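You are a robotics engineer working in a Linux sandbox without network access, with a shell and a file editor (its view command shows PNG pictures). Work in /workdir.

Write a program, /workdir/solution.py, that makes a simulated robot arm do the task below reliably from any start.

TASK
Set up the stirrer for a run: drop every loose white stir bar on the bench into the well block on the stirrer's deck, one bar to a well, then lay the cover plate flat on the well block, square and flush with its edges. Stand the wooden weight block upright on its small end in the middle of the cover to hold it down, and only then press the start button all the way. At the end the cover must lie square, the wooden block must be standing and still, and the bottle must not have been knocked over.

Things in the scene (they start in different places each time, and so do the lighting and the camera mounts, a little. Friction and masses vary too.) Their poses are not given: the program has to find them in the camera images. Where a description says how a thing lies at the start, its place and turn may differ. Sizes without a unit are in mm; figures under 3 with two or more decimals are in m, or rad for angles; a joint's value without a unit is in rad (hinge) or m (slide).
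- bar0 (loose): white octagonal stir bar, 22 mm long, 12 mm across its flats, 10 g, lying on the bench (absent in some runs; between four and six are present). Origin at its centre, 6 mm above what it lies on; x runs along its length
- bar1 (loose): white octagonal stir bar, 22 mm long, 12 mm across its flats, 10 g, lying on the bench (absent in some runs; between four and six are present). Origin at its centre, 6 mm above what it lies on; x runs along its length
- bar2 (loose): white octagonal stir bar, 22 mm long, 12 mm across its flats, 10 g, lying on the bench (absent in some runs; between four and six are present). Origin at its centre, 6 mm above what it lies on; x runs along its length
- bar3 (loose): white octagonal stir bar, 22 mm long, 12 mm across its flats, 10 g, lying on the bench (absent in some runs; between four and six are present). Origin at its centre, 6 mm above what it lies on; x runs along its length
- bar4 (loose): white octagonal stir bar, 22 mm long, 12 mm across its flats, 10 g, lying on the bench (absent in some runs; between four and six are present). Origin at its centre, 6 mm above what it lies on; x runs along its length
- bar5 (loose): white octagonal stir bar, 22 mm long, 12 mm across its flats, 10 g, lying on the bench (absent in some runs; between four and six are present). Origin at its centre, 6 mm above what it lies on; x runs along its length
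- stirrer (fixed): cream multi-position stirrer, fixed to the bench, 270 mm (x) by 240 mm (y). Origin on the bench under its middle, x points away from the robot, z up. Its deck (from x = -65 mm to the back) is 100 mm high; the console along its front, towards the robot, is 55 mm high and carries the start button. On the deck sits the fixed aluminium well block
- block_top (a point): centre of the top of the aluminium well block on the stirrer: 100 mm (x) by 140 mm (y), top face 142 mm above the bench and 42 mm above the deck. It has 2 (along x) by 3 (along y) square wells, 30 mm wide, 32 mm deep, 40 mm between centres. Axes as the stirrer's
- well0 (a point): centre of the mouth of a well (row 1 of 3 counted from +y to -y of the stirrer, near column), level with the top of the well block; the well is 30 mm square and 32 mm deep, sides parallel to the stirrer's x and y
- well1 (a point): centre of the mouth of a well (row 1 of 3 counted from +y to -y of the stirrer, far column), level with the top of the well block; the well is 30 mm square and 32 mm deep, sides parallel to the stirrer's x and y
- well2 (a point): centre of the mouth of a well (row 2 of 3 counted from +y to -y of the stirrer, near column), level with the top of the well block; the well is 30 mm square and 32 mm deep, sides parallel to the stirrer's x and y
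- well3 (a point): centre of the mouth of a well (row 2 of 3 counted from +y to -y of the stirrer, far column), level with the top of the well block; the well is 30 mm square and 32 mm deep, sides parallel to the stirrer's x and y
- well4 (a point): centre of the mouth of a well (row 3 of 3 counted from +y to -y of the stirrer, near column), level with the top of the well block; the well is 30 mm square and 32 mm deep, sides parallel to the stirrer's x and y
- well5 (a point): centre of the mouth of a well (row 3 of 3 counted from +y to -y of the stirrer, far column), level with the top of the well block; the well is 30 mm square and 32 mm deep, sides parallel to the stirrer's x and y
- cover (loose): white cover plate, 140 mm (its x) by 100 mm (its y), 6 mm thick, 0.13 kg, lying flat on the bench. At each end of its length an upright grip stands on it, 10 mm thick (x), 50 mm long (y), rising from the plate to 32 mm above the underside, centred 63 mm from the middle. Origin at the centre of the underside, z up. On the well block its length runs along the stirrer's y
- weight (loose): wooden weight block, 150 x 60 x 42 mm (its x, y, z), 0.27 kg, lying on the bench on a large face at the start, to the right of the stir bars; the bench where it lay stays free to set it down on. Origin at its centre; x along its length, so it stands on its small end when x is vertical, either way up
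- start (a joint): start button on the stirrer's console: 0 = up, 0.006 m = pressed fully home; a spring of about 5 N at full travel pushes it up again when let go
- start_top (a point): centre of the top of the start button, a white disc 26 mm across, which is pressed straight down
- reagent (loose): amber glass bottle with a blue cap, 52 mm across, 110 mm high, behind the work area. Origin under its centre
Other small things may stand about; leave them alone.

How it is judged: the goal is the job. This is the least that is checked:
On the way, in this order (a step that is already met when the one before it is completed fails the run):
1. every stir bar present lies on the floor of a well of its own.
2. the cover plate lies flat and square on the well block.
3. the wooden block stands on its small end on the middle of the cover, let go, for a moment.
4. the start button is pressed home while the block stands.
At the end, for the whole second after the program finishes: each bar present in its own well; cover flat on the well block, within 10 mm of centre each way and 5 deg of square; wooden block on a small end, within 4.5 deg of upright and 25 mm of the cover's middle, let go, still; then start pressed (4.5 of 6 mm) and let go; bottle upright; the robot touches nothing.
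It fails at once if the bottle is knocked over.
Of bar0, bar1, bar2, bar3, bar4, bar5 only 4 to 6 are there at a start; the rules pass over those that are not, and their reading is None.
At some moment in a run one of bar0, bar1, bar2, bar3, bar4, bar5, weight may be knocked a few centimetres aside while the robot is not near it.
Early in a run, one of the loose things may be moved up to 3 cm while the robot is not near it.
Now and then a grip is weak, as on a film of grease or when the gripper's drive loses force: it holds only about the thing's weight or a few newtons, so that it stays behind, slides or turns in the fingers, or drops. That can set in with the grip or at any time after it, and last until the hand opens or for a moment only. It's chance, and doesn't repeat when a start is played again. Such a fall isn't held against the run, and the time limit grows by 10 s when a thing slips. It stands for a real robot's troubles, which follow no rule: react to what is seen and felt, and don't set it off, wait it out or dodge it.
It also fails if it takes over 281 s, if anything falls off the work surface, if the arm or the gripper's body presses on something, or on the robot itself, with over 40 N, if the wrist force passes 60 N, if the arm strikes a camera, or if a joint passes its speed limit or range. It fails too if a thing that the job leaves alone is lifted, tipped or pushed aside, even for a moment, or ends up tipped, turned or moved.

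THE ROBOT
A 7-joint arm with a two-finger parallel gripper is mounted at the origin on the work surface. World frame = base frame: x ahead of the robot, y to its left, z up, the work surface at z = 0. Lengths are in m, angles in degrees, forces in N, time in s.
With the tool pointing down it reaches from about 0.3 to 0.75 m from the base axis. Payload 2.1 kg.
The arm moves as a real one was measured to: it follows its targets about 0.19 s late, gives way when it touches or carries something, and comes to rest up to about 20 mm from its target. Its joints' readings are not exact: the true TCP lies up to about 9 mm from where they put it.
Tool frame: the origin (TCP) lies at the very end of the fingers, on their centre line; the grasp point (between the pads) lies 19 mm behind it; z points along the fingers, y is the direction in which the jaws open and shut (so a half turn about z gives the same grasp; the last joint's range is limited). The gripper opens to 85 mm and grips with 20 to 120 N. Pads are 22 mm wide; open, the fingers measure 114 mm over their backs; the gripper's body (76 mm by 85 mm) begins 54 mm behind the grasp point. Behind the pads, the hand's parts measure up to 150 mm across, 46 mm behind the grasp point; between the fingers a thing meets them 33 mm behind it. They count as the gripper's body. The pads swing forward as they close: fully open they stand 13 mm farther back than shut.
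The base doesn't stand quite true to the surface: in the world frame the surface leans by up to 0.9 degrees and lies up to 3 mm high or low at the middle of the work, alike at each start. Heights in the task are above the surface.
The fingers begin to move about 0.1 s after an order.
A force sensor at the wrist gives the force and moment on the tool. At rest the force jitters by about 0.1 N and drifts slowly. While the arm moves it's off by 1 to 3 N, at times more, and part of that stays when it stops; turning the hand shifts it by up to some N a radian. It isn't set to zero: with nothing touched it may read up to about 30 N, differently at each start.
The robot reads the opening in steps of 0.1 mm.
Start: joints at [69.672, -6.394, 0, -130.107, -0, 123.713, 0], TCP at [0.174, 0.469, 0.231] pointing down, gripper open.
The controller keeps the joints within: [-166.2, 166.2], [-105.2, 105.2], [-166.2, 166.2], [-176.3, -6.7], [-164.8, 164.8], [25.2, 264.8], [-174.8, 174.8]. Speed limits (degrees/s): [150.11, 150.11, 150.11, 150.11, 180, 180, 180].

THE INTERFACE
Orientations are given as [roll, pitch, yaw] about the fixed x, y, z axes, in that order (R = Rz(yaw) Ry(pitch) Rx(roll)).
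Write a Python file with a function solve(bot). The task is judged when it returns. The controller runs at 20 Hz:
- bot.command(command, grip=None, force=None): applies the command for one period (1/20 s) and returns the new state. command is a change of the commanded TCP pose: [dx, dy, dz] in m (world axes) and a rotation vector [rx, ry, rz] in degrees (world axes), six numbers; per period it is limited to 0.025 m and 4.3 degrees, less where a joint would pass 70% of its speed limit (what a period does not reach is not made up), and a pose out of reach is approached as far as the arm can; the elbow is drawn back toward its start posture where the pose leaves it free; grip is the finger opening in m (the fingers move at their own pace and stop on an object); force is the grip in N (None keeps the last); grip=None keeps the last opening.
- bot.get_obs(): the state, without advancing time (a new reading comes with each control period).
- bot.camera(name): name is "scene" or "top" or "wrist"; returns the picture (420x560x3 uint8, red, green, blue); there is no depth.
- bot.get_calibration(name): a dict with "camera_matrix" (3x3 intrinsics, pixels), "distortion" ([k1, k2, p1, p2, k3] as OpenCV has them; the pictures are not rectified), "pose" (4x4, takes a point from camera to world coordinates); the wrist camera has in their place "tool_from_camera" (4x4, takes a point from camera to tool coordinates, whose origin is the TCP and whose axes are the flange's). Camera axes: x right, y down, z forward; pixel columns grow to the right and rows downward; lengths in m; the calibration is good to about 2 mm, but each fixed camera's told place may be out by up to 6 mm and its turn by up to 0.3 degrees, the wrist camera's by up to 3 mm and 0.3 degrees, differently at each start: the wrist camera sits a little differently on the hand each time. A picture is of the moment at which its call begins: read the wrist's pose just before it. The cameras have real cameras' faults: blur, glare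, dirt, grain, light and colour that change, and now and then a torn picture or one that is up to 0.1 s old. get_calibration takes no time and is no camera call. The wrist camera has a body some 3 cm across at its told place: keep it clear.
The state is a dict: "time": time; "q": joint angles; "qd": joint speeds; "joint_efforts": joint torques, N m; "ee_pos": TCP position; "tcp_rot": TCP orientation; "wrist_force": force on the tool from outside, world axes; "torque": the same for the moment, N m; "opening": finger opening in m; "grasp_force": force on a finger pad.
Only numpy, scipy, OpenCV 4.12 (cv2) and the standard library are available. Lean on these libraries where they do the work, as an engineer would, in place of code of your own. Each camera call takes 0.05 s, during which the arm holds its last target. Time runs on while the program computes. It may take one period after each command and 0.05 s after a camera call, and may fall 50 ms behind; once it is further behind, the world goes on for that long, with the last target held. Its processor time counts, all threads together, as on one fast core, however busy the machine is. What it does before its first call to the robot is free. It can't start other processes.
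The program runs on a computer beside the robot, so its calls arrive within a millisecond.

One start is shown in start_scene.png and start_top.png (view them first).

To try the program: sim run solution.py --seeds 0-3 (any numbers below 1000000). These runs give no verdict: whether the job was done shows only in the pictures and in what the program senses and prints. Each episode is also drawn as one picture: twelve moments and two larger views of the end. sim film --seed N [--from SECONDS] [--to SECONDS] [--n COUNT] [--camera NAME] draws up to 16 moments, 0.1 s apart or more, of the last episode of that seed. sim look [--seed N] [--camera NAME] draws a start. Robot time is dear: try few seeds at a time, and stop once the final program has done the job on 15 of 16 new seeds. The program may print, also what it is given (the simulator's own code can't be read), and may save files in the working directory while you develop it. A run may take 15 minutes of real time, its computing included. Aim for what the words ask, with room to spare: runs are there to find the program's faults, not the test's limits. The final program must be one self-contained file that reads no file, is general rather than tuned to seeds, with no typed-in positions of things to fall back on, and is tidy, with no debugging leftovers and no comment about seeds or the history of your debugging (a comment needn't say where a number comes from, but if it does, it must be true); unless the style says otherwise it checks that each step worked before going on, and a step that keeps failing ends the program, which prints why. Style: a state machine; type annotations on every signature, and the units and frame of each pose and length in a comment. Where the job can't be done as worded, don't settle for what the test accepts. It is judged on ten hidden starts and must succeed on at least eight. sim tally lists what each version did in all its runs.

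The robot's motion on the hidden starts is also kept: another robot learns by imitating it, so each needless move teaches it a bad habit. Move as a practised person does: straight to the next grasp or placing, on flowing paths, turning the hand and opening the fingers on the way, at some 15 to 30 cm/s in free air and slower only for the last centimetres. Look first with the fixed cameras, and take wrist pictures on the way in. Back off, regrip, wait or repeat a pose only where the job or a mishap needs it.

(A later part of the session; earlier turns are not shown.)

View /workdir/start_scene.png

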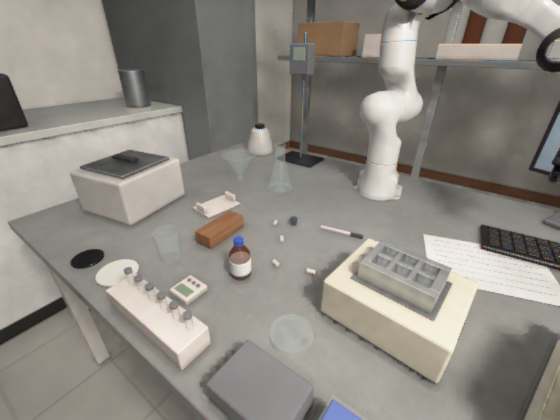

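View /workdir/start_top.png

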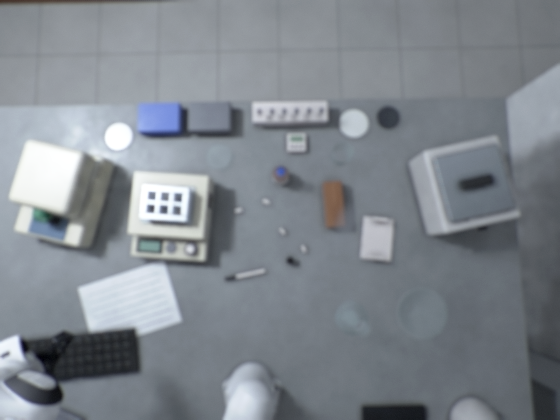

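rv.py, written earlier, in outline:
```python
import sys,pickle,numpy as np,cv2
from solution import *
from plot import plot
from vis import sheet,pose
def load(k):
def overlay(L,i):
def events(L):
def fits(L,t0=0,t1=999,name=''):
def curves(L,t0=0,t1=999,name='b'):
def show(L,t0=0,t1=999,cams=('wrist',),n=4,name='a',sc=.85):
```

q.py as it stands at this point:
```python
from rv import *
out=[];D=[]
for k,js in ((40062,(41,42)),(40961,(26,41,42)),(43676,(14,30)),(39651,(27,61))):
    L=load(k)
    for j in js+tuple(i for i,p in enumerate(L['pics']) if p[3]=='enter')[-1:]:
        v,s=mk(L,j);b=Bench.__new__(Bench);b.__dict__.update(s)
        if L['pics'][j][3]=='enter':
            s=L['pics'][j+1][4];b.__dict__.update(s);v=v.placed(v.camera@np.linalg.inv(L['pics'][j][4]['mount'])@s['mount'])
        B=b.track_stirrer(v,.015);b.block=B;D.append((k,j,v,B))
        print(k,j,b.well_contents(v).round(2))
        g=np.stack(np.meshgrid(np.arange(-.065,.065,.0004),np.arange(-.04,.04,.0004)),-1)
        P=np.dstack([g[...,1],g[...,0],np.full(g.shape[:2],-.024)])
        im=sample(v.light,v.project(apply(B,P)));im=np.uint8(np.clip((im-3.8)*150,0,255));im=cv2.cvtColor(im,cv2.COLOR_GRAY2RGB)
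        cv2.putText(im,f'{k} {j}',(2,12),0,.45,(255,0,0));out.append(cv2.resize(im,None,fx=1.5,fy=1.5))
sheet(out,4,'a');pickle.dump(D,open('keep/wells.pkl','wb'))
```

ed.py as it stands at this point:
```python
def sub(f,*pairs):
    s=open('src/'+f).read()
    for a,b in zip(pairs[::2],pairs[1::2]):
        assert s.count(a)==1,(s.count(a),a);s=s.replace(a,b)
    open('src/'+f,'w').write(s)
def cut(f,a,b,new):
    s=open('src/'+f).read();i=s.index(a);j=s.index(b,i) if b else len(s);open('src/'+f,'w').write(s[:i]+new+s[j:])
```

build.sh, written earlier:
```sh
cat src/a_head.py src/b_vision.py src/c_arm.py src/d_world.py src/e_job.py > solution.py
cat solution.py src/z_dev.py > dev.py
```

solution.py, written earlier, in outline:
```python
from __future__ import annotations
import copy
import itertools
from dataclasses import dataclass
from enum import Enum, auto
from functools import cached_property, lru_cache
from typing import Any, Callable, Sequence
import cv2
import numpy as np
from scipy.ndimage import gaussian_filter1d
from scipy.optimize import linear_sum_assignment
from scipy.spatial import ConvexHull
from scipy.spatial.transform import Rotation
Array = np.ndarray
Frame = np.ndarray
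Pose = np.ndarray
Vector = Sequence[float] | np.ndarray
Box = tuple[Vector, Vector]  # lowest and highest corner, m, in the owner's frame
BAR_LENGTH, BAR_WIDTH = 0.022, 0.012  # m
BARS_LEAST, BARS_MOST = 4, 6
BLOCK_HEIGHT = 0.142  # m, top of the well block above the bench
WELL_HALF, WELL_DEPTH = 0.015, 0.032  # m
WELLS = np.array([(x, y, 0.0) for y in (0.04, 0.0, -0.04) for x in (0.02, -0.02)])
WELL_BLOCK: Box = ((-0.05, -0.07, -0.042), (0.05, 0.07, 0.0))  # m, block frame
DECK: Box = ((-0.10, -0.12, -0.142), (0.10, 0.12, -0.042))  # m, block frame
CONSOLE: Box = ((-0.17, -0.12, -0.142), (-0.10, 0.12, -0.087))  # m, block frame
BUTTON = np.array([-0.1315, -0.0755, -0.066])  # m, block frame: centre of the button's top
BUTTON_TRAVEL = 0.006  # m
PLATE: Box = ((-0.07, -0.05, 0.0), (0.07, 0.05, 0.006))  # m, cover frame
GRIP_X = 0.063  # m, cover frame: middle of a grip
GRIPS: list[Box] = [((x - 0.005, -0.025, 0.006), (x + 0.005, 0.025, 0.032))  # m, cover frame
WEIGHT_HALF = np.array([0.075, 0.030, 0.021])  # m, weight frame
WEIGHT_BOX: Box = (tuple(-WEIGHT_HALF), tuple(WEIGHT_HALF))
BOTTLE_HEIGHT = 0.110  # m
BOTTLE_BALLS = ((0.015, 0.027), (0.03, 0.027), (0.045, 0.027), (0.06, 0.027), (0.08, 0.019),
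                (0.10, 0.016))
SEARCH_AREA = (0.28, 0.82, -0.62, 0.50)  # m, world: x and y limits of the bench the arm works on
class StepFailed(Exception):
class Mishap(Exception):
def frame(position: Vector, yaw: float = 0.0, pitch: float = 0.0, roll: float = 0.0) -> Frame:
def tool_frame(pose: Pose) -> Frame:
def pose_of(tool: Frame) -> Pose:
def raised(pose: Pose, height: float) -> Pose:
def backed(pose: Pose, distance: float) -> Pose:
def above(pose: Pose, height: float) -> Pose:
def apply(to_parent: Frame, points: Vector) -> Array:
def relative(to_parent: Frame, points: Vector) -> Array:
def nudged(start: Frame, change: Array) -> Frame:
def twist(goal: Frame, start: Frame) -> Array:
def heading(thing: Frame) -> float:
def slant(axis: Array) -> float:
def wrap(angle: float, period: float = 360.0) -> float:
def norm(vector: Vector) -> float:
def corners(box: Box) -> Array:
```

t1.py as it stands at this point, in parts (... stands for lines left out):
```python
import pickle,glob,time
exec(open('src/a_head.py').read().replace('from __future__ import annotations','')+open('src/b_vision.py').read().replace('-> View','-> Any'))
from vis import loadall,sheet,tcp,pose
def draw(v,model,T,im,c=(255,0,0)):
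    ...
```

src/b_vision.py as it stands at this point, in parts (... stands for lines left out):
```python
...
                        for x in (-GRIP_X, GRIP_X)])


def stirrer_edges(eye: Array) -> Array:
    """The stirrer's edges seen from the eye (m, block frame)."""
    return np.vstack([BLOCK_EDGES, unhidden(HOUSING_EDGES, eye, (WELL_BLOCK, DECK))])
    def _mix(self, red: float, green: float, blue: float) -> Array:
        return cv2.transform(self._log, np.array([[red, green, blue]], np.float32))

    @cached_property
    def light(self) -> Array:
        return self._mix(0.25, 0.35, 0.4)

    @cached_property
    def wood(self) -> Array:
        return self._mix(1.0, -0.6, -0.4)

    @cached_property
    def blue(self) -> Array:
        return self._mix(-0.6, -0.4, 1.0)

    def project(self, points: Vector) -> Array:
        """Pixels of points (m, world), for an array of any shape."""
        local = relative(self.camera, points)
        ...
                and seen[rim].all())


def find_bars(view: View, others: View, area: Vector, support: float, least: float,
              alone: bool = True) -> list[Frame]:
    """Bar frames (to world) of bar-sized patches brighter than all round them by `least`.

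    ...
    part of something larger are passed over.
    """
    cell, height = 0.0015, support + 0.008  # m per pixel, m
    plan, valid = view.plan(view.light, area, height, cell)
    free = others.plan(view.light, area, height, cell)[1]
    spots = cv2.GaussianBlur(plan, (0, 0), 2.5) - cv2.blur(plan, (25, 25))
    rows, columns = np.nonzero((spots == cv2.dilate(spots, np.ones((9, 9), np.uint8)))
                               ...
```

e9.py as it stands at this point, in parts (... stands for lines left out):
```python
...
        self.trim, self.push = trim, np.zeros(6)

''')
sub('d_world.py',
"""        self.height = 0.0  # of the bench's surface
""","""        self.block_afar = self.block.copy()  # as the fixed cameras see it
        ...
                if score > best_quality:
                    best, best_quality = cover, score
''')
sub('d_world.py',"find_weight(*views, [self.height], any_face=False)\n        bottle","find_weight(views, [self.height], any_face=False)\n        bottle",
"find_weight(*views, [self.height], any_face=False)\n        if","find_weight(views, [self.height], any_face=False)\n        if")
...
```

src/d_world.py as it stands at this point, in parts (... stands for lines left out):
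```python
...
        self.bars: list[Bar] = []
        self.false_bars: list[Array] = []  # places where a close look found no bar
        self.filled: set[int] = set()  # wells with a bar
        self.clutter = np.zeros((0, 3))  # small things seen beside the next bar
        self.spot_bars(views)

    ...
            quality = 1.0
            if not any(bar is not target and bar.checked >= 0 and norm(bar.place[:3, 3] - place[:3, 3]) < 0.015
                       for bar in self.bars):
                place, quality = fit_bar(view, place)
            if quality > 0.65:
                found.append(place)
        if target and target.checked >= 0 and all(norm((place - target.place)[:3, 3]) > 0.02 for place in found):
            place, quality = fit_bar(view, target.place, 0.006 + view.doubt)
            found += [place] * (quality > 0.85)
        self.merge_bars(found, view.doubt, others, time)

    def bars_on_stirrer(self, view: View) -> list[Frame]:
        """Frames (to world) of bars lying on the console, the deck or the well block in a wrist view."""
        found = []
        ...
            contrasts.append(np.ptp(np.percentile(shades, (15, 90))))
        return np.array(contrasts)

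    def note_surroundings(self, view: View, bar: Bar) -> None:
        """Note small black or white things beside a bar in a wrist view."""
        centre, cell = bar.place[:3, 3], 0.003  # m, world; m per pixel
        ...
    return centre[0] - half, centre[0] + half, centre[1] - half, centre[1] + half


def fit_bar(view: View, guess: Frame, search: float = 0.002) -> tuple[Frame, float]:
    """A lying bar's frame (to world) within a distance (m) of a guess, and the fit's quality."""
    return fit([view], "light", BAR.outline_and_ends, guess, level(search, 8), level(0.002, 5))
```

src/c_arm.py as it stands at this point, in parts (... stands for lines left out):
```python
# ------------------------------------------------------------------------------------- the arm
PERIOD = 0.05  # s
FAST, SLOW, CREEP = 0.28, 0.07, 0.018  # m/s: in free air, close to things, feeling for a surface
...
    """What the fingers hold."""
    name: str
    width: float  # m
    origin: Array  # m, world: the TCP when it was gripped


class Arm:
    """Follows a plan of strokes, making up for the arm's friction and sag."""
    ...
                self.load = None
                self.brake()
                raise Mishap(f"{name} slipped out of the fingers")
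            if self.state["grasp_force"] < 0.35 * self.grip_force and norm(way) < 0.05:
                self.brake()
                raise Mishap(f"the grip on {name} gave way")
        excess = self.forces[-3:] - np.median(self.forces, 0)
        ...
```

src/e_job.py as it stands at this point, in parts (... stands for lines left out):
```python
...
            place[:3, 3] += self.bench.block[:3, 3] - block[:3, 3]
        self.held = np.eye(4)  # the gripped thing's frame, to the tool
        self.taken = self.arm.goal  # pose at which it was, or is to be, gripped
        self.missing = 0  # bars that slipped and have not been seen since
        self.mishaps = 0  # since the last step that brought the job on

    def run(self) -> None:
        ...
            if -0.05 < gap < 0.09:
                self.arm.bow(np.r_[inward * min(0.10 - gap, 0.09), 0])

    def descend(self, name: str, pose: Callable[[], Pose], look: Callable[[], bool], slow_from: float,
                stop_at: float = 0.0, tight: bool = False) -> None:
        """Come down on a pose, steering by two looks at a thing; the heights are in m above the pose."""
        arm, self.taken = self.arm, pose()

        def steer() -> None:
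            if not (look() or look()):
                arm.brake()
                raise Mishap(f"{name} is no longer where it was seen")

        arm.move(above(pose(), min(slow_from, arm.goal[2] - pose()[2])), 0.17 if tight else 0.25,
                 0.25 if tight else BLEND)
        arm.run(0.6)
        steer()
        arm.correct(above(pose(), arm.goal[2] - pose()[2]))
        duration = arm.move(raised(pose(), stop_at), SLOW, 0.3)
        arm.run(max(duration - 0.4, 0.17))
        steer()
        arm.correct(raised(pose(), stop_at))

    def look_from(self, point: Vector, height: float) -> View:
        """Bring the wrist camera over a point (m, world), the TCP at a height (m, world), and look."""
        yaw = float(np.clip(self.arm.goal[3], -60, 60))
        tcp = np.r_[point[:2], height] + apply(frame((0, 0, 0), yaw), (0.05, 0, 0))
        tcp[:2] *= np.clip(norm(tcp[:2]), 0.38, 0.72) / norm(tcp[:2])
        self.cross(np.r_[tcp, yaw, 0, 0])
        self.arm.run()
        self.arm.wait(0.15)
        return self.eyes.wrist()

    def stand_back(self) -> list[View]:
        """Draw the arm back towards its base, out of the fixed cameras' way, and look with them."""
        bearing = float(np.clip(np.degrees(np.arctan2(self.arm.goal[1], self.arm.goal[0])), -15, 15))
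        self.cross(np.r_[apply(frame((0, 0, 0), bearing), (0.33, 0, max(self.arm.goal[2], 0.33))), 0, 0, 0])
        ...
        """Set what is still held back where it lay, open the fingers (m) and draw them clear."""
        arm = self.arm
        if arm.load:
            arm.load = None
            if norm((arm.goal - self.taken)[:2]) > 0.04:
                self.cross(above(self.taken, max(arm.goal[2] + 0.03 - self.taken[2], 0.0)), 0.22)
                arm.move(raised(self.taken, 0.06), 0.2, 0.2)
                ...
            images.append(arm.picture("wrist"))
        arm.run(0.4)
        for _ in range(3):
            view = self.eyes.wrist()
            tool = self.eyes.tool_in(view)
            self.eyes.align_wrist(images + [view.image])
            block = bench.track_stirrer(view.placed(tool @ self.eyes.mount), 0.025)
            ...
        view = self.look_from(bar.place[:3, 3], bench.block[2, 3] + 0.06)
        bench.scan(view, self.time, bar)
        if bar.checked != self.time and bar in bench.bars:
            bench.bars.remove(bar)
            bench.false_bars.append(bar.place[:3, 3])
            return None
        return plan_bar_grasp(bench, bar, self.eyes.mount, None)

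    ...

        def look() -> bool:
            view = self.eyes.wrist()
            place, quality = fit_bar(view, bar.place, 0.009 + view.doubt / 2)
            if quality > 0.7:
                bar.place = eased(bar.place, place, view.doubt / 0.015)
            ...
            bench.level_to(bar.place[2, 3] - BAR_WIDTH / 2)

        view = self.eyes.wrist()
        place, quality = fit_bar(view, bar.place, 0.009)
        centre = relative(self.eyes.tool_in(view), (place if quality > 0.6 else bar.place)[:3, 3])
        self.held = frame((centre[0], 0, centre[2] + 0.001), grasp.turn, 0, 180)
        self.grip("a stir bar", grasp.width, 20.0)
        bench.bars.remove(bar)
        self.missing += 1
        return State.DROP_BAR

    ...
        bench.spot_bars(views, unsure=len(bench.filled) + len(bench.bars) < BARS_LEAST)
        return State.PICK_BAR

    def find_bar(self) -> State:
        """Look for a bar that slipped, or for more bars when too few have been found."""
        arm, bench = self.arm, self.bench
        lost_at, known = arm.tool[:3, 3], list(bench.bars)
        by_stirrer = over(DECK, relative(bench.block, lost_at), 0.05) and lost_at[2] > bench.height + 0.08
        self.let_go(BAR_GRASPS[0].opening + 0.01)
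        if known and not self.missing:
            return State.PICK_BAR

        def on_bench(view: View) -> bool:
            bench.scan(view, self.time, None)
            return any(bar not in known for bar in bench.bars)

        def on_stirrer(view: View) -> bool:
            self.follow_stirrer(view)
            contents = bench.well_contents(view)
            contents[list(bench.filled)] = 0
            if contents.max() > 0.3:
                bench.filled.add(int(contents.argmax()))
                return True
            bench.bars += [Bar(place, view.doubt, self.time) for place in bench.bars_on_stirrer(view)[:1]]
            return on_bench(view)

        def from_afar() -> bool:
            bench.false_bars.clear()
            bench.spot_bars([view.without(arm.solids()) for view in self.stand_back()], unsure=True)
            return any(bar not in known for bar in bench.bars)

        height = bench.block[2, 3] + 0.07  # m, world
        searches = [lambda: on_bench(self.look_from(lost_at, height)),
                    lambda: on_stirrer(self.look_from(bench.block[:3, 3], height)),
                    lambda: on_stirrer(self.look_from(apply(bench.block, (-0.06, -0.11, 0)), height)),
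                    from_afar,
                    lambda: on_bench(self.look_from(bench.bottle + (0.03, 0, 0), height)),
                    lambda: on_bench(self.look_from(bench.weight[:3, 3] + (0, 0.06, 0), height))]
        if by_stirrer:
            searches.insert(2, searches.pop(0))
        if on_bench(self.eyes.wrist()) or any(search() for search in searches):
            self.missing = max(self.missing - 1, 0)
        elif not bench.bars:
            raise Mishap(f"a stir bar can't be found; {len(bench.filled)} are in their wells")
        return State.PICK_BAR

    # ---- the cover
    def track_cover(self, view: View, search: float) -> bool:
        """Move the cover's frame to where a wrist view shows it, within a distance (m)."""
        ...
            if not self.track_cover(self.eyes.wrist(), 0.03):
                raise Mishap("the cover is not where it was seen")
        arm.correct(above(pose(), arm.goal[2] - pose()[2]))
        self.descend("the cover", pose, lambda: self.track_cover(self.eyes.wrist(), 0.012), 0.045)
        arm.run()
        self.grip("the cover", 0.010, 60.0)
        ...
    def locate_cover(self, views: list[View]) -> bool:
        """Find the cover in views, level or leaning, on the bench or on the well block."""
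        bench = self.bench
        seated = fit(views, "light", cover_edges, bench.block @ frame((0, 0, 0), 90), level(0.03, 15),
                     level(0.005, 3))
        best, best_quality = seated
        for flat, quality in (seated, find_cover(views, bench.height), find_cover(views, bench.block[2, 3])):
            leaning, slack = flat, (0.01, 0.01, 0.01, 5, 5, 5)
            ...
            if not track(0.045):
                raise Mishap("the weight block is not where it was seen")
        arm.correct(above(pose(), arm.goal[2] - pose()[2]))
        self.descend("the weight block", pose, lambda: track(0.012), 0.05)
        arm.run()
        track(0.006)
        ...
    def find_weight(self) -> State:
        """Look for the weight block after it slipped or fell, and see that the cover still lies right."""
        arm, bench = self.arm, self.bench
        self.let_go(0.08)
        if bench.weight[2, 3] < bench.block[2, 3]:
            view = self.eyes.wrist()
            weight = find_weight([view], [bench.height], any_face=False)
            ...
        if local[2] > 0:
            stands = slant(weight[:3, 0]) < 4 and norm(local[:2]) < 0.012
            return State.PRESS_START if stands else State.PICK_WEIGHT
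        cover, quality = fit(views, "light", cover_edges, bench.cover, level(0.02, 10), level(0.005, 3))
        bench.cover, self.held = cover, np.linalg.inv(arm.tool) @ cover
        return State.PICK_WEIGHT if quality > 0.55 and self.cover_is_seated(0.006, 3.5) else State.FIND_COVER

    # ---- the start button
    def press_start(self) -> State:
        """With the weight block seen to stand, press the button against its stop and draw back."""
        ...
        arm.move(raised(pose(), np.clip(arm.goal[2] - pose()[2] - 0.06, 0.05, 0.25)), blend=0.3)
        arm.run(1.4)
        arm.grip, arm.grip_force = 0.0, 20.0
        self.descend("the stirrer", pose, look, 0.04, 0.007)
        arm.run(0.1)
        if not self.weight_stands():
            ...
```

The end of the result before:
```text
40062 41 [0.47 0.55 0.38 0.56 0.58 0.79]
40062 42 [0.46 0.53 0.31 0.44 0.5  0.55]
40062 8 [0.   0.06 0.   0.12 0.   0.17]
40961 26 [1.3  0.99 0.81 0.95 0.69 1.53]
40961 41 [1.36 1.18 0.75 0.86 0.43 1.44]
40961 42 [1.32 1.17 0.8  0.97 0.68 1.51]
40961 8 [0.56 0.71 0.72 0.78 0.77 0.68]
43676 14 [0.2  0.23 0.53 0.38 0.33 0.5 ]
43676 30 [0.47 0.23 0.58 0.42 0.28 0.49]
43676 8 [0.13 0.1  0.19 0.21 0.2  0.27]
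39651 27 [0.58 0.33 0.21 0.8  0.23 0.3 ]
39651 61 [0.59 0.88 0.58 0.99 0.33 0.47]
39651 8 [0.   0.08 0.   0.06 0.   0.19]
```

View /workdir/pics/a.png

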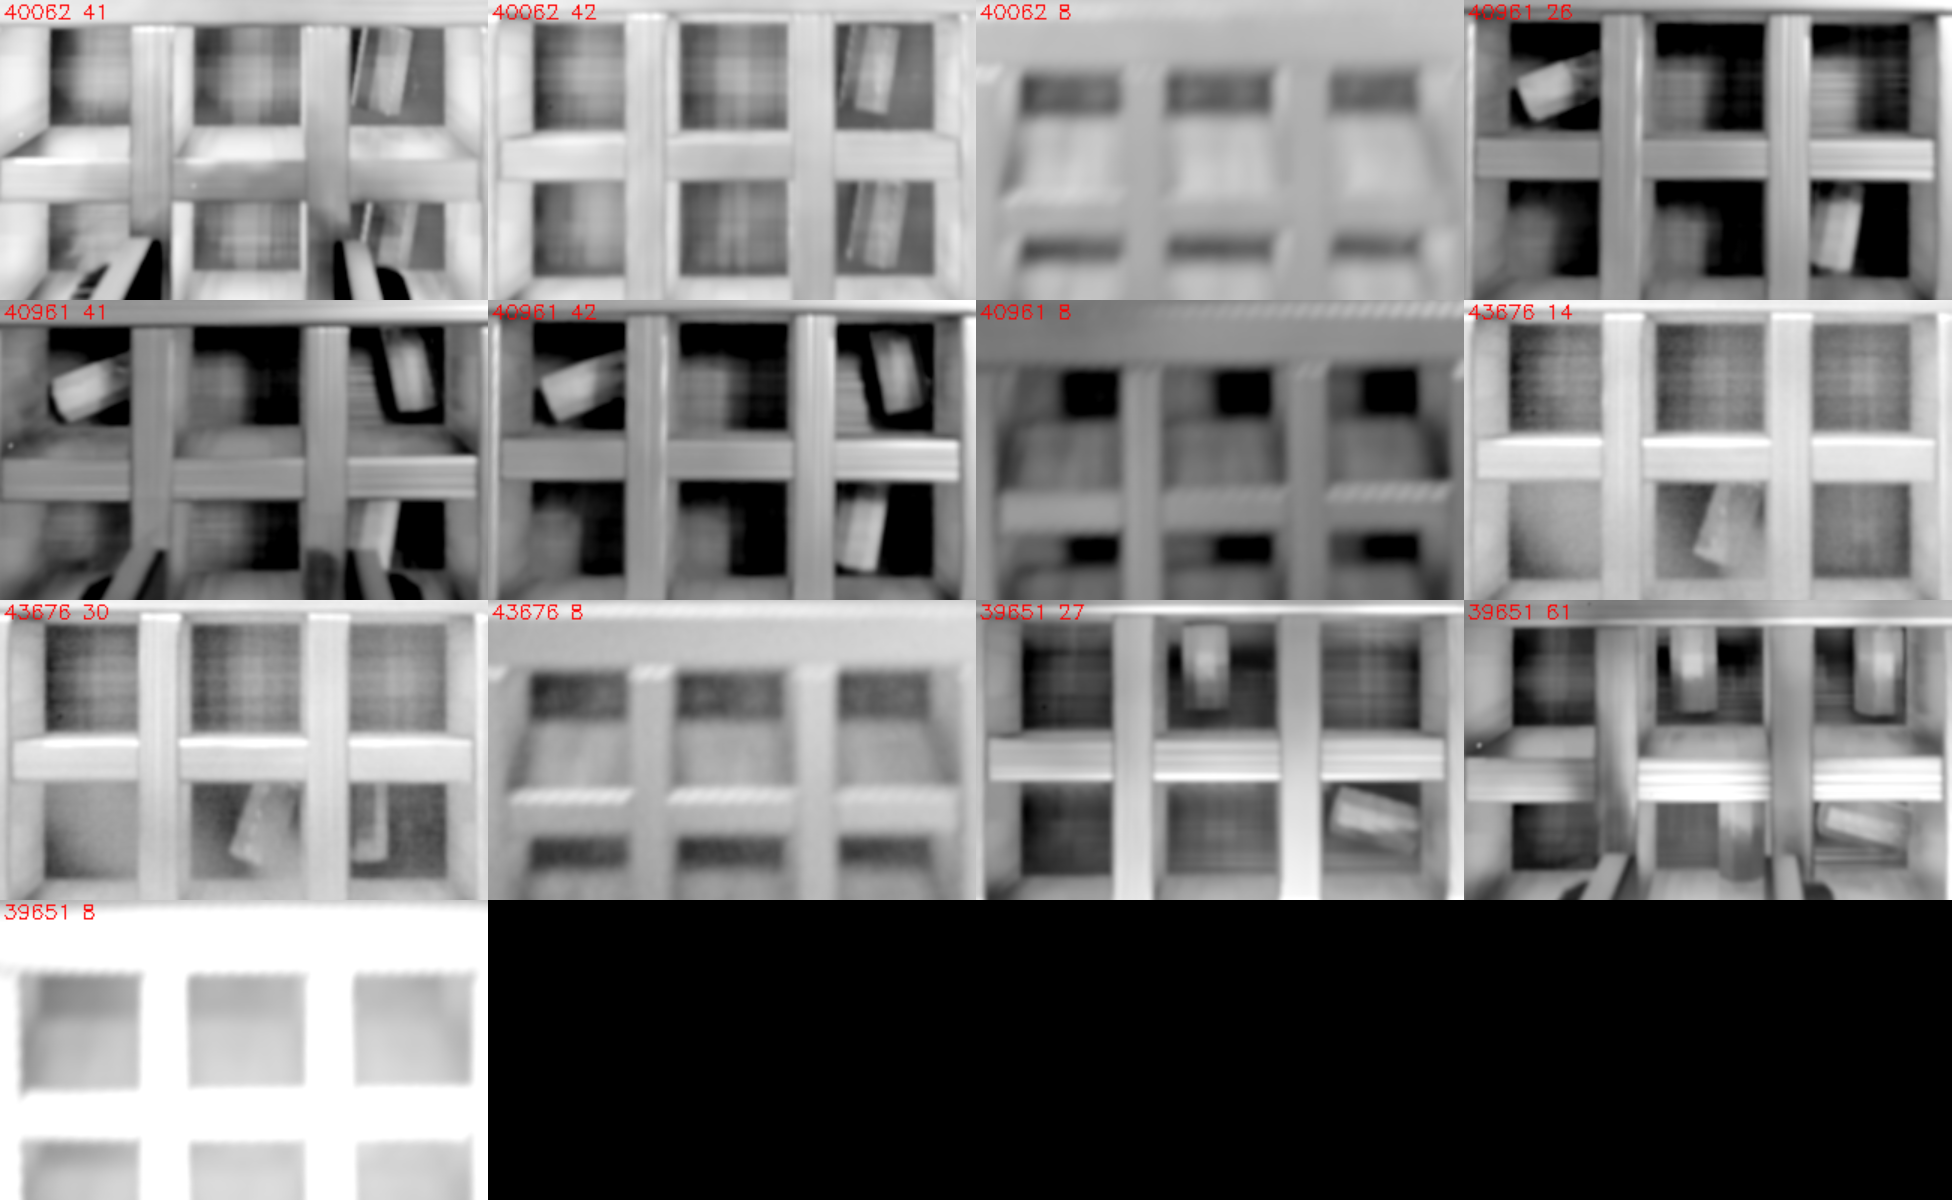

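```bash
cd /workdir && cat > q.py <<'E'
from rv import *
from solution import View
D=pickle.load(open('keep/wells.pkl','rb'))
truth={(40062,41):'110000',(40062,42):'110000',(40961,26):'100001',(40961,41):'110001',(40961,42):'110001',(43676,14):'001000',(43676,30):'101000',(39651,27):'100100',(39651,61):'111100'}
def sharp(view,B,s1,pc):
    ax=np.arange(-.013,.0131,.0005);g=np.stack(np.meshgrid(ax,ax,[-WELL_DEPTH]),-1)[:,:,0];eye=relative(B,view.camera[:3,3]);r=[]
    for w in WELLS:
        fl=w+g;mouth=fl+(eye-fl)*WELL_DEPTH/(eye[2]+WELL_DEPTH);P=apply(B,fl)
        ok=(np.abs(mouth-w).max(-1)<WELL_HALF-.003)&view.shows(P.reshape(-1,3)).reshape(P.shape[:2])
        im=cv2.GaussianBlur(sample(view.light,view.project(P)),(0,0),s1)
        gx,gy=np.gradient(im);
        e=np.hypot(gx-np.median(gx[ok]),gy-np.median(gy[ok]))
        r.append(np.percentile(e[ok],pc))
    return np.array(r)
for s1,pc in((.7,95),(1.5,95),(1.5,85)):
  print(s1,pc)
  for k,j,v,B in D:
    if (k,j) in truth: print(k,j,truth[k,j],(sharp(v,B,s1,pc)*1000).round())
E
python3 q.py
cat > q2.py <<'E'
from rv import *
import solution
def deck(view,B,ch,least):
    found=[]
    v=copy.copy(view);v.light=ch
    for box, taller in ((CONSOLE, [DECK]), (DECK, [WELL_BLOCK])):
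        outline = apply(B, corners(box));area = np.c_[outline.min(0), outline.max(0)][:2].ravel()
        free = v.without([apply(B, corners(o)) for o in taller])
        for place in find_bars(v, free, area, outline[:, 2].max(), least, alone=False):
            place, q = fit_bar(v, place, 0.003);l=relative(B,place[:3,3])
            if over(box,l): found.append((np.round(l*1000).tolist(),round(q,2)))
    return found
for k in (40062,40961,43676,39651,41726,39959,41098,42401):
    L=load(k)
    for j,p in enumerate(L['pics']):
        if p[0]=='wrist' and (p[3]=='find_bar' or p[3]=='drop_bar' and L['pics'][j+1][3]!='drop_bar'):
            v,s=mk(L,j);r=deck(v,s['block'],v._mix(-.7,-.7,1.7),.03)
            if r or p[3]=='find_bar':print(k,j,p[3],r)
E
python3 q2.py
```

```text
0.7 95
40062 41 110000 [140. 135.  50.  53.  57.  53.]
40062 42 110000 [ 88. 100.  42.  43.  37.  38.]
40961 26 100001 [234.  82.  69.  74.  53. 222.]
40961 41 110001 [243. 243.  37.  76.  44. 218.]
40961 42 110001 [242. 219.  69.  67.  66. 220.]
43676 14 001000 [ 30.  35. 109.  36.  24.  43.]
43676 30 101000 [112.  29. 102.  39.  21.  41.]
39651 27 100100 [118.  42.  26. 109.  29.  42.]
39651 61 111100 [105. 134.  68. 149.  33.  48.]
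1.5 95
40062 41 110000 [103. 103.  39.  44.  50.  50.]
40062 42 110000 [70. 81. 34. 36. 31. 32.]
40961 26 100001 [201.  75.  63.  69.  49. 182.]
40961 41 110001 [210. 204.  30.  71.  38. 173.]
40961 42 110001 [211. 181.  61.  62.  60. 180.]
43676 14 001000 [24. 27. 91. 27. 19. 30.]
43676 30 101000 [95. 23. 87. 31. 18. 31.]
39651 27 100100 [100.  39.  26. 103.  27.  34.]
39651 61 111100 [ 89. 106.  61. 145.  27.  44.]
1.5 85
40062 41 110000 [73. 66. 31. 36. 34. 42.]
40062 42 110000 [53. 60. 26. 30. 27. 28.]
40961 26 100001 [103.  51.  47.  48.  38. 124.]
40961 41 110001 [ 65. 139.  26.  55.  33. 116.]
40961 42 110001 [103. 129.  48.  50.  44. 123.]
43676 14 001000 [19. 21. 44. 22. 13. 24.]
43676 30 101000 [54. 19. 42. 25. 14. 25.]
39651 27 100100 [72. 30. 18. 58. 20. 25.]
39651 61 111100 [64. 70. 38. 74. 23. 37.]
40062 13 find_bar [([-131.0, -79.0, -81.0], 0.38), ([-133.0, -6.0, -81.0], 0.22)]
40062 36 drop_bar [([-122.0, 106.0, -81.0], 0.52)]
40062 41 find_bar []
40062 42 find_bar [([31.0, -98.0, -36.0], 0.57)]
40062 81 drop_bar [([33.0, -93.0, -36.0], 0.92)]
40961 19 drop_bar [([-54.0, 66.0, -36.0], 0.44)]
40961 25 find_bar [([-135.0, 104.0, -81.0], 0.6), ([-53.0, 65.0, -36.0], 0.49)]
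40961 26 find_bar []
40961 35 drop_bar [([-135.0, 106.0, -81.0], 0.53), ([-53.0, 67.0, -36.0], 0.52)]
40961 41 find_bar []
40961 42 find_bar []
43676 13 find_bar []
43676 14 find_bar []
43676 29 find_bar [([-75.0, 8.0, -36.0], 0.96), ([-54.0, -17.0, -36.0], 0.35), ([-53.0, -43.0, -36.0], 0.3)]
43676 30 find_bar [([-74.0, 5.0, -36.0], 0.85)]
43676 40 drop_bar [([-66.0, 68.0, -36.0], 0.59), ([-54.0, -28.0, -36.0], 0.38)]
43676 51 drop_bar [([-67.0, 69.0, -36.0], 0.83), ([-54.0, -65.0, -36.0], 0.55)]
43676 61 drop_bar [([-66.0, 67.0, -36.0], 0.96)]
39651 20 drop_bar [([35.0, 81.0, -36.0], 0.31)]
39651 25 drop_bar [([-132.0, -75.0, -81.0], 0.49), ([-91.0, -45.0, -36.0], 0.21), ([-92.0, -16.0, -36.0], 0.21), ([-90.0, 23.0, -36.0], 0.35)]
39651 26 find_bar [([-91.0, -44.0, -36.0], 0.22), ([-91.0, 29.0, -36.0], 0.17), ([-48.0, 73.0, -36.0], 0.5)]
39651 27 find_bar []
39651 35 find_bar []
39651 40 find_bar []
39651 41 find_bar []
39651 51 drop_bar [([-134.0, -77.0, -81.0], 0.48), ([-91.0, -46.0, -36.0], 0.3)]
41098 41 find_bar []
42401 31 find_bar []
```

```bash
cd /workdir && cat > e11.py <<'E'
from ed import *
sub('b_vision.py',
"""    def project(self""","""    @cached_property
    def pale(self) -> Array:
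        \"\"\"High on white, low on cream.\"\"\"
        return self._mix(-0.7, -0.7, 1.7)

    def project(self""",
"def find_bars(view: View, others: View, area: Vector, support: float, least: float,\n              alone: bool = True)",
"def find_bars(view: View, others: View, area: Vector, support: float, least: float,\n              channel: str = \"light\", alone: bool = True)",
"""    plan, valid = view.plan(view.light, area, height, cell)
    free""","""    plan, valid = view.plan(getattr(view, channel), area, height, cell)
    free""",
"def stirrer_edges(","""def upended_bar_edges(eye: Array) -> Array:
    \"\"\"Edges of a bar on its end seen from the eye; both in m, in the frame it would have if it lay.\"\"\"
    stance = frame((0, 0, (BAR_LENGTH - BAR_WIDTH) / 2), 0, 90)
    edges = BAR.outline_and_ends(relative(stance, eye))
    return np.c_[apply(stance, edges[:, :3]), edges[:, 3:6] @ stance[:3, :3].T, edges[:, 6]]


def stirrer_edges(""")
cut('d_world.py','def fit_bar(','# -----------------------------------------------------------------------------'+'- grasp','')
cut('d_world.py','    def bars_on_stirrer','    def note_surroundings','''    def fit_bar(self, view: View, guess: Frame, search: float = 0.002) -> tuple[Frame, float]:
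        """A bar's frame (to world) within a distance (m) of a guess, and the fit's quality."""
        channels = ("light", "pale") if guess[2, 3] > self.height + 0.03 else ("light",)
        place, quality = max((fit([view], channel, BAR.outline_and_ends, guess, level(search, 8),
                                  level(0.002, 5)) for channel in channels), key=lambda result: result[1])
        if self.spilt and quality < 0.85:
            upended = fit([view], "light", upended_bar_edges, guess, level(0.012, 0), level(0.002, 5))
            if upended[1] > max(quality, 0.75):
                return upended
        return place, quality

    def bars_on_stirrer(self, view: View) -> list[Frame]:
        """Frames (to world) of bars lying on the console, the deck or the well block in a wrist view."""
        found = []
        for box, beside, channel, least in ((CONSOLE, DECK, "pale", 0.03), (DECK, WELL_BLOCK, "pale", 0.03),
                                            (WELL_BLOCK, CONSOLE, "light", 0.1)):
            outline = apply(self.block, corners(box))
            area = np.c_[outline.min(0), outline.max(0)][:2].ravel()
            free = view.without([apply(self.block, corners(beside))]) if box is not WELL_BLOCK else view
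            for place in find_bars(view, free, area, outline[:, 2].max(), least, channel, alone=False):
                place, quality = fit([view], channel, BAR.outline_and_ends, place, level(0.003, 8),
                                     level(0.002, 5))
                local = relative(self.block, place[:3, 3])
                if quality > 0.8 and over(box, local) and norm((local - BUTTON)[:2]) > 0.02:
                    found.append(place)
        return found

    def newly_filled_well(self, view: View) -> int | None:
        """The well, thought empty, that holds a bar in a wrist view from above, if there is one.

        Empty floors show only soft shading; a bar gives sharp edges.
        """
        grid = np.stack(np.meshgrid(*[np.linspace(-0.013, 0.013, 53)] * 2, [-WELL_DEPTH]), -1)[:, :, 0]
        eye, sharpness = relative(self.block, view.camera[:3, 3]), []
        for well in WELLS:
            mouth = grid + (eye - well - grid) * WELL_DEPTH / (eye[2] + WELL_DEPTH)
            in_sight = np.abs(mouth).max(-1) < WELL_HALF - 0.003
            floor = cv2.GaussianBlur(sample(view.light, view.project(apply(self.block, well + grid))), (0, 0), 0.7)
            slopes = [slope[in_sight] - np.median(slope[in_sight]) for slope in np.gradient(floor)]
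            sharpness.append(np.percentile(np.hypot(*slopes), 95))
        *empty, best = sorted(set(range(len(WELLS))) - self.filled, key=lambda well: sharpness[well])
        limits = [1.9 * sharpness[well] for well in empty[-1:]]
        if len(self.filled) > 1:
            limits.append(0.65 * np.median([sharpness[well] for well in self.filled]))
        return best if sharpness[best] > min(limits) else None

''')
sub('d_world.py',"place, quality = fit_bar(view, place)","place, quality = self.fit_bar(view, place)",
"place, quality = fit_bar(view, target.place","place, quality = self.fit_bar(view, target.place",
"        self.clutter = np.zeros((0, 3))  # small","        self.spilt = False  # whether a bar has fallen, and so may stand on its end\n        self.clutter = np.zeros((0, 3))  # small")
sub('c_arm.py',"""    origin: Array  # m, world: the TCP when it was gripped
""","""    origin: Array  # m, world: the TCP when it was gripped
    going_back: bool = False  # whether it is being set down again where it lay
""",
"""            if self.state["grasp_force"] < 0.35 * self.grip_force and norm(way) < 0.05:
""","""            weak = self.state["grasp_force"] < 0.35 * self.grip_force
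            if weak and norm(way) < 0.05 and not self.load.going_back:
""")
cut('e_job.py','    def descend(','    def look_from','''    def descend(self, name: str, pose: Callable[[], Pose], look: Callable[[], bool], slow_from: float,
                stop_at: float = 0.0, tight: bool = False, leeway: float = 0.0065) -> None:
        """Come down on a pose, steering by two looks at a thing; the heights are in m above the pose.

        If the last look moves the pose by over `leeway` (m) across the jaws, the hand lines up first.
        """
        arm, self.taken = self.arm, pose()

        def steer() -> float:
            before = pose()
            if not (look() and norm((pose() - before)[:3]) < leeway + 0.003 or look()):
                arm.brake()
                raise Mishap(f"{name} is no longer where it was seen")
            return abs(relative(tool_frame(before), pose()[:3])[1])

        arm.move(above(pose(), min(slow_from, arm.goal[2] - pose()[2])), 0.17 if tight else 0.25,
                 0.25 if tight else BLEND)
        arm.run(0.6)
        steer()
        arm.correct(above(pose(), arm.goal[2] - pose()[2]))
        for _ in range(3):
            duration = arm.move(raised(pose(), stop_at), SLOW, 0.3)
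            arm.run(max(duration - 0.4, 0.17))
            if steer() < leeway:
                arm.correct(raised(pose(), stop_at))
                return
            arm.brake()
            arm.move(above(pose(), slow_from), blend=np.inf)
            arm.run()
        raise Mishap(f"the hand can't be lined up with {name}")

''')
cut('e_job.py','    def find_bar(','    # ---- the cover','''    def find_bar(self) -> State:
        """Look for a bar that slipped, or for more bars when too few have been found."""
        arm, bench = self.arm, self.bench
        lost_at = arm.tool[:3, 3]
        by_stirrer = over(DECK, relative(bench.block, lost_at), 0.05) and lost_at[2] > bench.height + 0.08
        bench.spilt |= self.missing > 0 and arm.load is None
        self.let_go(BAR_GRASPS[0].opening + 0.01)
        if bench.bars and not self.missing:
            return State.PICK_BAR

        def found() -> bool:
            return any(bar not in self.untouched for bar in bench.bars)

        def seen_in(view: View) -> bool:
            bench.scan(view, self.time, None)
            if not found() and self.follow_stirrer(view):
                bench.bars += [Bar(place, view.doubt, self.time) for place in bench.bars_on_stirrer(view)[:1]]
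            return found()

        if seen_in(self.eyes.wrist()):
            return State.PICK_BAR
        # Where to look, m, world; first of all straight down into the wells.
        places = list(apply(bench.block, [(0, 0, 0), (0, -0.12, 0), (-0.11, 0, 0), (0.04, 0.12, 0)]))
        wells = places[0]
        places.insert(2 if by_stirrer else 0, lost_at)
        for place in places + [None, bench.bottle + (0.03, 0, 0), bench.weight[:3, 3] + (0, 0.06, 0)]:
            if place is None:
                bench.false_bars.clear()
                bench.spot_bars([view.without(arm.solids()) for view in self.stand_back()], unsure=True)
            else:
                view = self.look_from(place, bench.block[2, 3] + 0.07)
                if not seen_in(view) and self.missing and place is wells:
                    well = bench.newly_filled_well(view)
                    if well is not None:
                        bench.filled.add(well)
                        self.missing -= 1
                        return State.PICK_BAR
            if found():
                return State.PICK_BAR
        if not bench.bars:
            raise Mishap(f"a stir bar can't be found; {len(bench.filled)} are in their wells")
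        return State.PICK_BAR

''')
sub('e_job.py',
"""        self.missing = 0  # bars that slipped and have not been seen since
""","""        self.missing = 0  # bars that have been gripped and are not in a well yet
        self.untouched: list[Bar] = []  # the bars known when none was missing
""",
"""            arm.load = None
            if norm""","""            arm.load.going_back = True
            if norm""",
"place, quality = fit_bar(view, bar.place, 0.009 + view","place, quality = bench.fit_bar(view, bar.place, 0.009 + view",
"place, quality = fit_bar(view, bar.place, 0.009)","place, quality = bench.fit_bar(view, bar.place, 0.009)",
"""        bench.bars.remove(bar)
        self.missing += 1
""","""        if not self.missing:
            self.untouched = list(bench.bars)
        self.missing += bar in self.untouched
        bench.bars.remove(bar)
""",
"""        self.eyes.wrist()
        bench.filled.add(well)
""","""        wrist = self.eyes.wrist()
        if any(norm(place[:3, 3] - centre) < 0.03 for place in bench.bars_on_stirrer(wrist)):
            raise Mishap("the stir bar stayed on the rim of its well")
        bench.filled.add(well)
""",
"self.track_cover(self.eyes.wrist(), 0.012), 0.045)","self.track_cover(self.eyes.wrist(), 0.02), 0.045)",
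"lambda: track(0.012), 0.05)","lambda: track(0.022), 0.055)",
"look, 0.04, 0.007)","look, 0.04, 0.007, leeway=0.015)",
"""        seated = fit(views, "light", cover_edges, bench.block @ frame((0, 0, 0), 90), level(0.03, 15),
                     level(0.005, 3))
""","""        seated = max((fit(views, channel, cover_edges, bench.block @ frame((0, 0, 0), 90), level(0.03, 15),
                          level(0.005, 3)) for channel in ("light", "pale")), key=lambda result: result[1])
""")
cut('e_job.py','        cover, quality = fit(views, "light", cover_edges, bench.cover, level(0.02, 10)','    # ---- the start','''        if not by_cover:
            return State.PICK_WEIGHT
        view = self.look_from(bench.block[:3, 3], top + 0.13)
        self.follow_stirrer(bench.masked(view, ["cover", "weight"]))
        self.held = np.linalg.inv(arm.tool) @ bench.cover
        seated = self.locate_cover([view]) and self.cover_is_seated(0.0055, 3.0)
        return State.PICK_WEIGHT if seated else State.FIND_COVER

''')
sub('e_job.py',"""        self.let_go(0.08)
""","""        by_cover = over(DECK, relative(bench.block, arm.tool[:3, 3]), 0.06)
        self.let_go(0.08)
""")
E
python3 e11.py; sh build.sh; cat > q2.py <<'E'
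from rv import *
import time
D=pickle.load(open('keep/wells.pkl','rb'))
for k in (40062,40961,43676,39651):
    L=load(k)
    for j,p in enumerate(L['pics']):
        if p[0]=='wrist' and (p[3]=='find_bar' or p[3]=='drop_bar'):
            v,s=mk(L,j);b=Bench.__new__(Bench);b.__dict__.update(s);B=b.track_stirrer(v,.01);b.block=B if B is not None else b.block
            t=time.time();r=[np.round(relative(b.block,x[:3,3])*1000).tolist() for x in b.bars_on_stirrer(v)];t=time.time()-t
            if r or p[3]=='find_bar':print(k,j,p[3],r,'%.3f'%t)
        if (k,j) in((43676,83),(43676,90)):
            v,s=mk(L,j);J=Job.__new__(Job);J.bench=Bench.__new__(Bench);J.bench.__dict__.update(s);J.follow_stirrer(J.bench.masked(v,['cover']));t=time.time();print(J.locate_cover([v]),pose(np.linalg.inv(J.bench.block)@J.bench.cover),time.time()-t)
        if k==40062 and p[0]=='wrist' and 13<=j<=18:
            v,s=mk(L,j);b=Bench.__new__(Bench);b.__dict__.update(s);b.spilt=True;T,q=b.fit_bar(v,frame((.512,.056,.005),0));print(j,pose(T),q)
for (k,j,v,B),f in zip([d for d in D if (d[0],d[1]) in((40062,42),(40961,26),(40961,42),(43676,14),(43676,30),(39651,27))],({0,1},{0},{0,1,5},set(),{0,2},{0})):
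    b=Bench.__new__(Bench);b.block=B;b.filled=f;print(k,j,b.newly_filled_well(v))
E
python3 q2.py
```

```text
40062 13 find_bar [] 0.028
13 [506.1  61.1   5.    0.2   0.    0. ] 0.9351851851851852
14 [506.2  60.6   5.   -0.9   0.    0. ] 0.9238095238095239
15 [502.4  61.5   5.    1.6   0.    0. ] 1.0
16 [512.4  53.1   5.    1.9   0.    0. ] 0.3333333333333333
17 [507.6  61.2   5.   -8.9   0.    0. ] 0.6203703703703703
18 [510.6  61.8   5.   -5.8   0.    0. ] 0.5462962962962963
40062 27 drop_bar [[24.0, 44.0, 7.0]] 0.023
40062 36 drop_bar [[-16.0, 42.0, 6.0]] 0.021
40062 41 find_bar [[25.0, 4.0, 7.0]] 0.032
40062 42 find_bar [] 0.042
40062 56 drop_bar [[25.0, 4.0, 7.0]] 0.043
40062 69 drop_bar [[-7.0, -3.0, 7.0]] 0.016
40062 76 drop_bar [[32.0, -93.0, -36.0]] 0.028
40062 77 drop_bar [[31.0, -92.0, -35.0], [-8.0, -36.0, 7.0]] 0.031
40062 78 drop_bar [[32.0, -92.0, -35.0], [-8.0, -36.0, 7.0]] 0.024
40062 81 drop_bar [[31.0, -92.0, -35.0], [24.0, -36.0, 7.0]] 0.031
40961 14 drop_bar [[18.0, 6.0, 7.0]] 0.034
40961 25 find_bar [[-16.0, 44.0, 6.0]] 0.025
40961 26 find_bar [[16.0, 25.0, 7.0]] 0.047
40961 41 find_bar [[25.0, 4.0, 7.0]] 0.027
40961 42 find_bar [[-23.0, 19.0, 7.0]] 0.043
40961 52 drop_bar [[24.0, 4.0, 7.0]] 0.026
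40961 61 drop_bar [[24.0, -44.0, 6.0], [-5.0, 35.0, 7.0]] 0.039
43676 13 find_bar [] 0.019
43676 14 find_bar [] 0.031
43676 29 find_bar [[-75.0, 7.0, -35.0]] 0.021
43676 30 find_bar [[-74.0, 7.0, -33.0]] 0.027
43676 36 drop_bar [[-67.0, 69.0, -36.0], [-15.0, 22.0, 6.0]] 0.028
43676 37 drop_bar [[-67.0, 69.0, -36.0], [-21.0, 40.0, 6.0]] 0.020
43676 40 drop_bar [[-67.0, 69.0, -36.0]] 0.028
43676 46 drop_bar [[-67.0, 68.0, -35.0]] 0.027
43676 47 drop_bar [[-67.0, 68.0, -35.0]] 0.018
43676 48 drop_bar [[-67.0, 68.0, -35.0]] 0.017
43676 51 drop_bar [[-67.0, 68.0, -35.0], [-15.0, 3.0, 6.0]] 0.029
43676 56 drop_bar [[-66.0, 67.0, -33.0], [28.0, -48.0, 6.0]] 0.047
43676 57 drop_bar [[-66.0, 67.0, -33.0], [-5.0, -4.0, 7.0]] 0.031
43676 58 drop_bar [[-66.0, 67.0, -33.0], [-5.0, -37.0, 7.0]] 0.039
43676 61 drop_bar [[-66.0, 67.0, -33.0], [25.0, -37.0, 7.0], [-5.0, -5.0, 7.0]] 0.035
True [ 3.3 -2.4  0.  89.3  0.   0. ] 0.25360727310180664
False [ 2.1 -1.5  1.4 89.9  0.   0. ] 0.2581756114959717
39651 14 drop_bar [[-7.0, 43.0, 8.0]] 0.033
39651 15 drop_bar [[-7.0, 43.0, 7.0]] 0.033
39651 16 drop_bar [[-7.0, 43.0, 7.0]] 0.039
39651 17 drop_bar [[-7.0, 43.0, 7.0]] 0.040
39651 20 drop_bar [[-6.0, 43.0, 8.0]] 0.034
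39651 25 drop_bar [[-46.0, 55.0, 6.0]] 0.075
39651 26 find_bar [[-45.0, 48.0, 6.0]] 0.058
39651 27 find_bar [] 0.028
39651 35 find_bar [] 0.003
39651 40 find_bar [] 0.007
39651 41 find_bar [] 0.004
39651 47 drop_bar [[-6.0, -36.0, 6.0]] 0.052
39651 48 drop_bar [[-6.0, -36.0, 7.0]] 0.045
39651 57 drop_bar [[39.0, 54.0, 7.0]] 0.049
40062 42 None
40961 26 5
40961 42 None
43676 14 2
43676 30 None
39651 27 3
```

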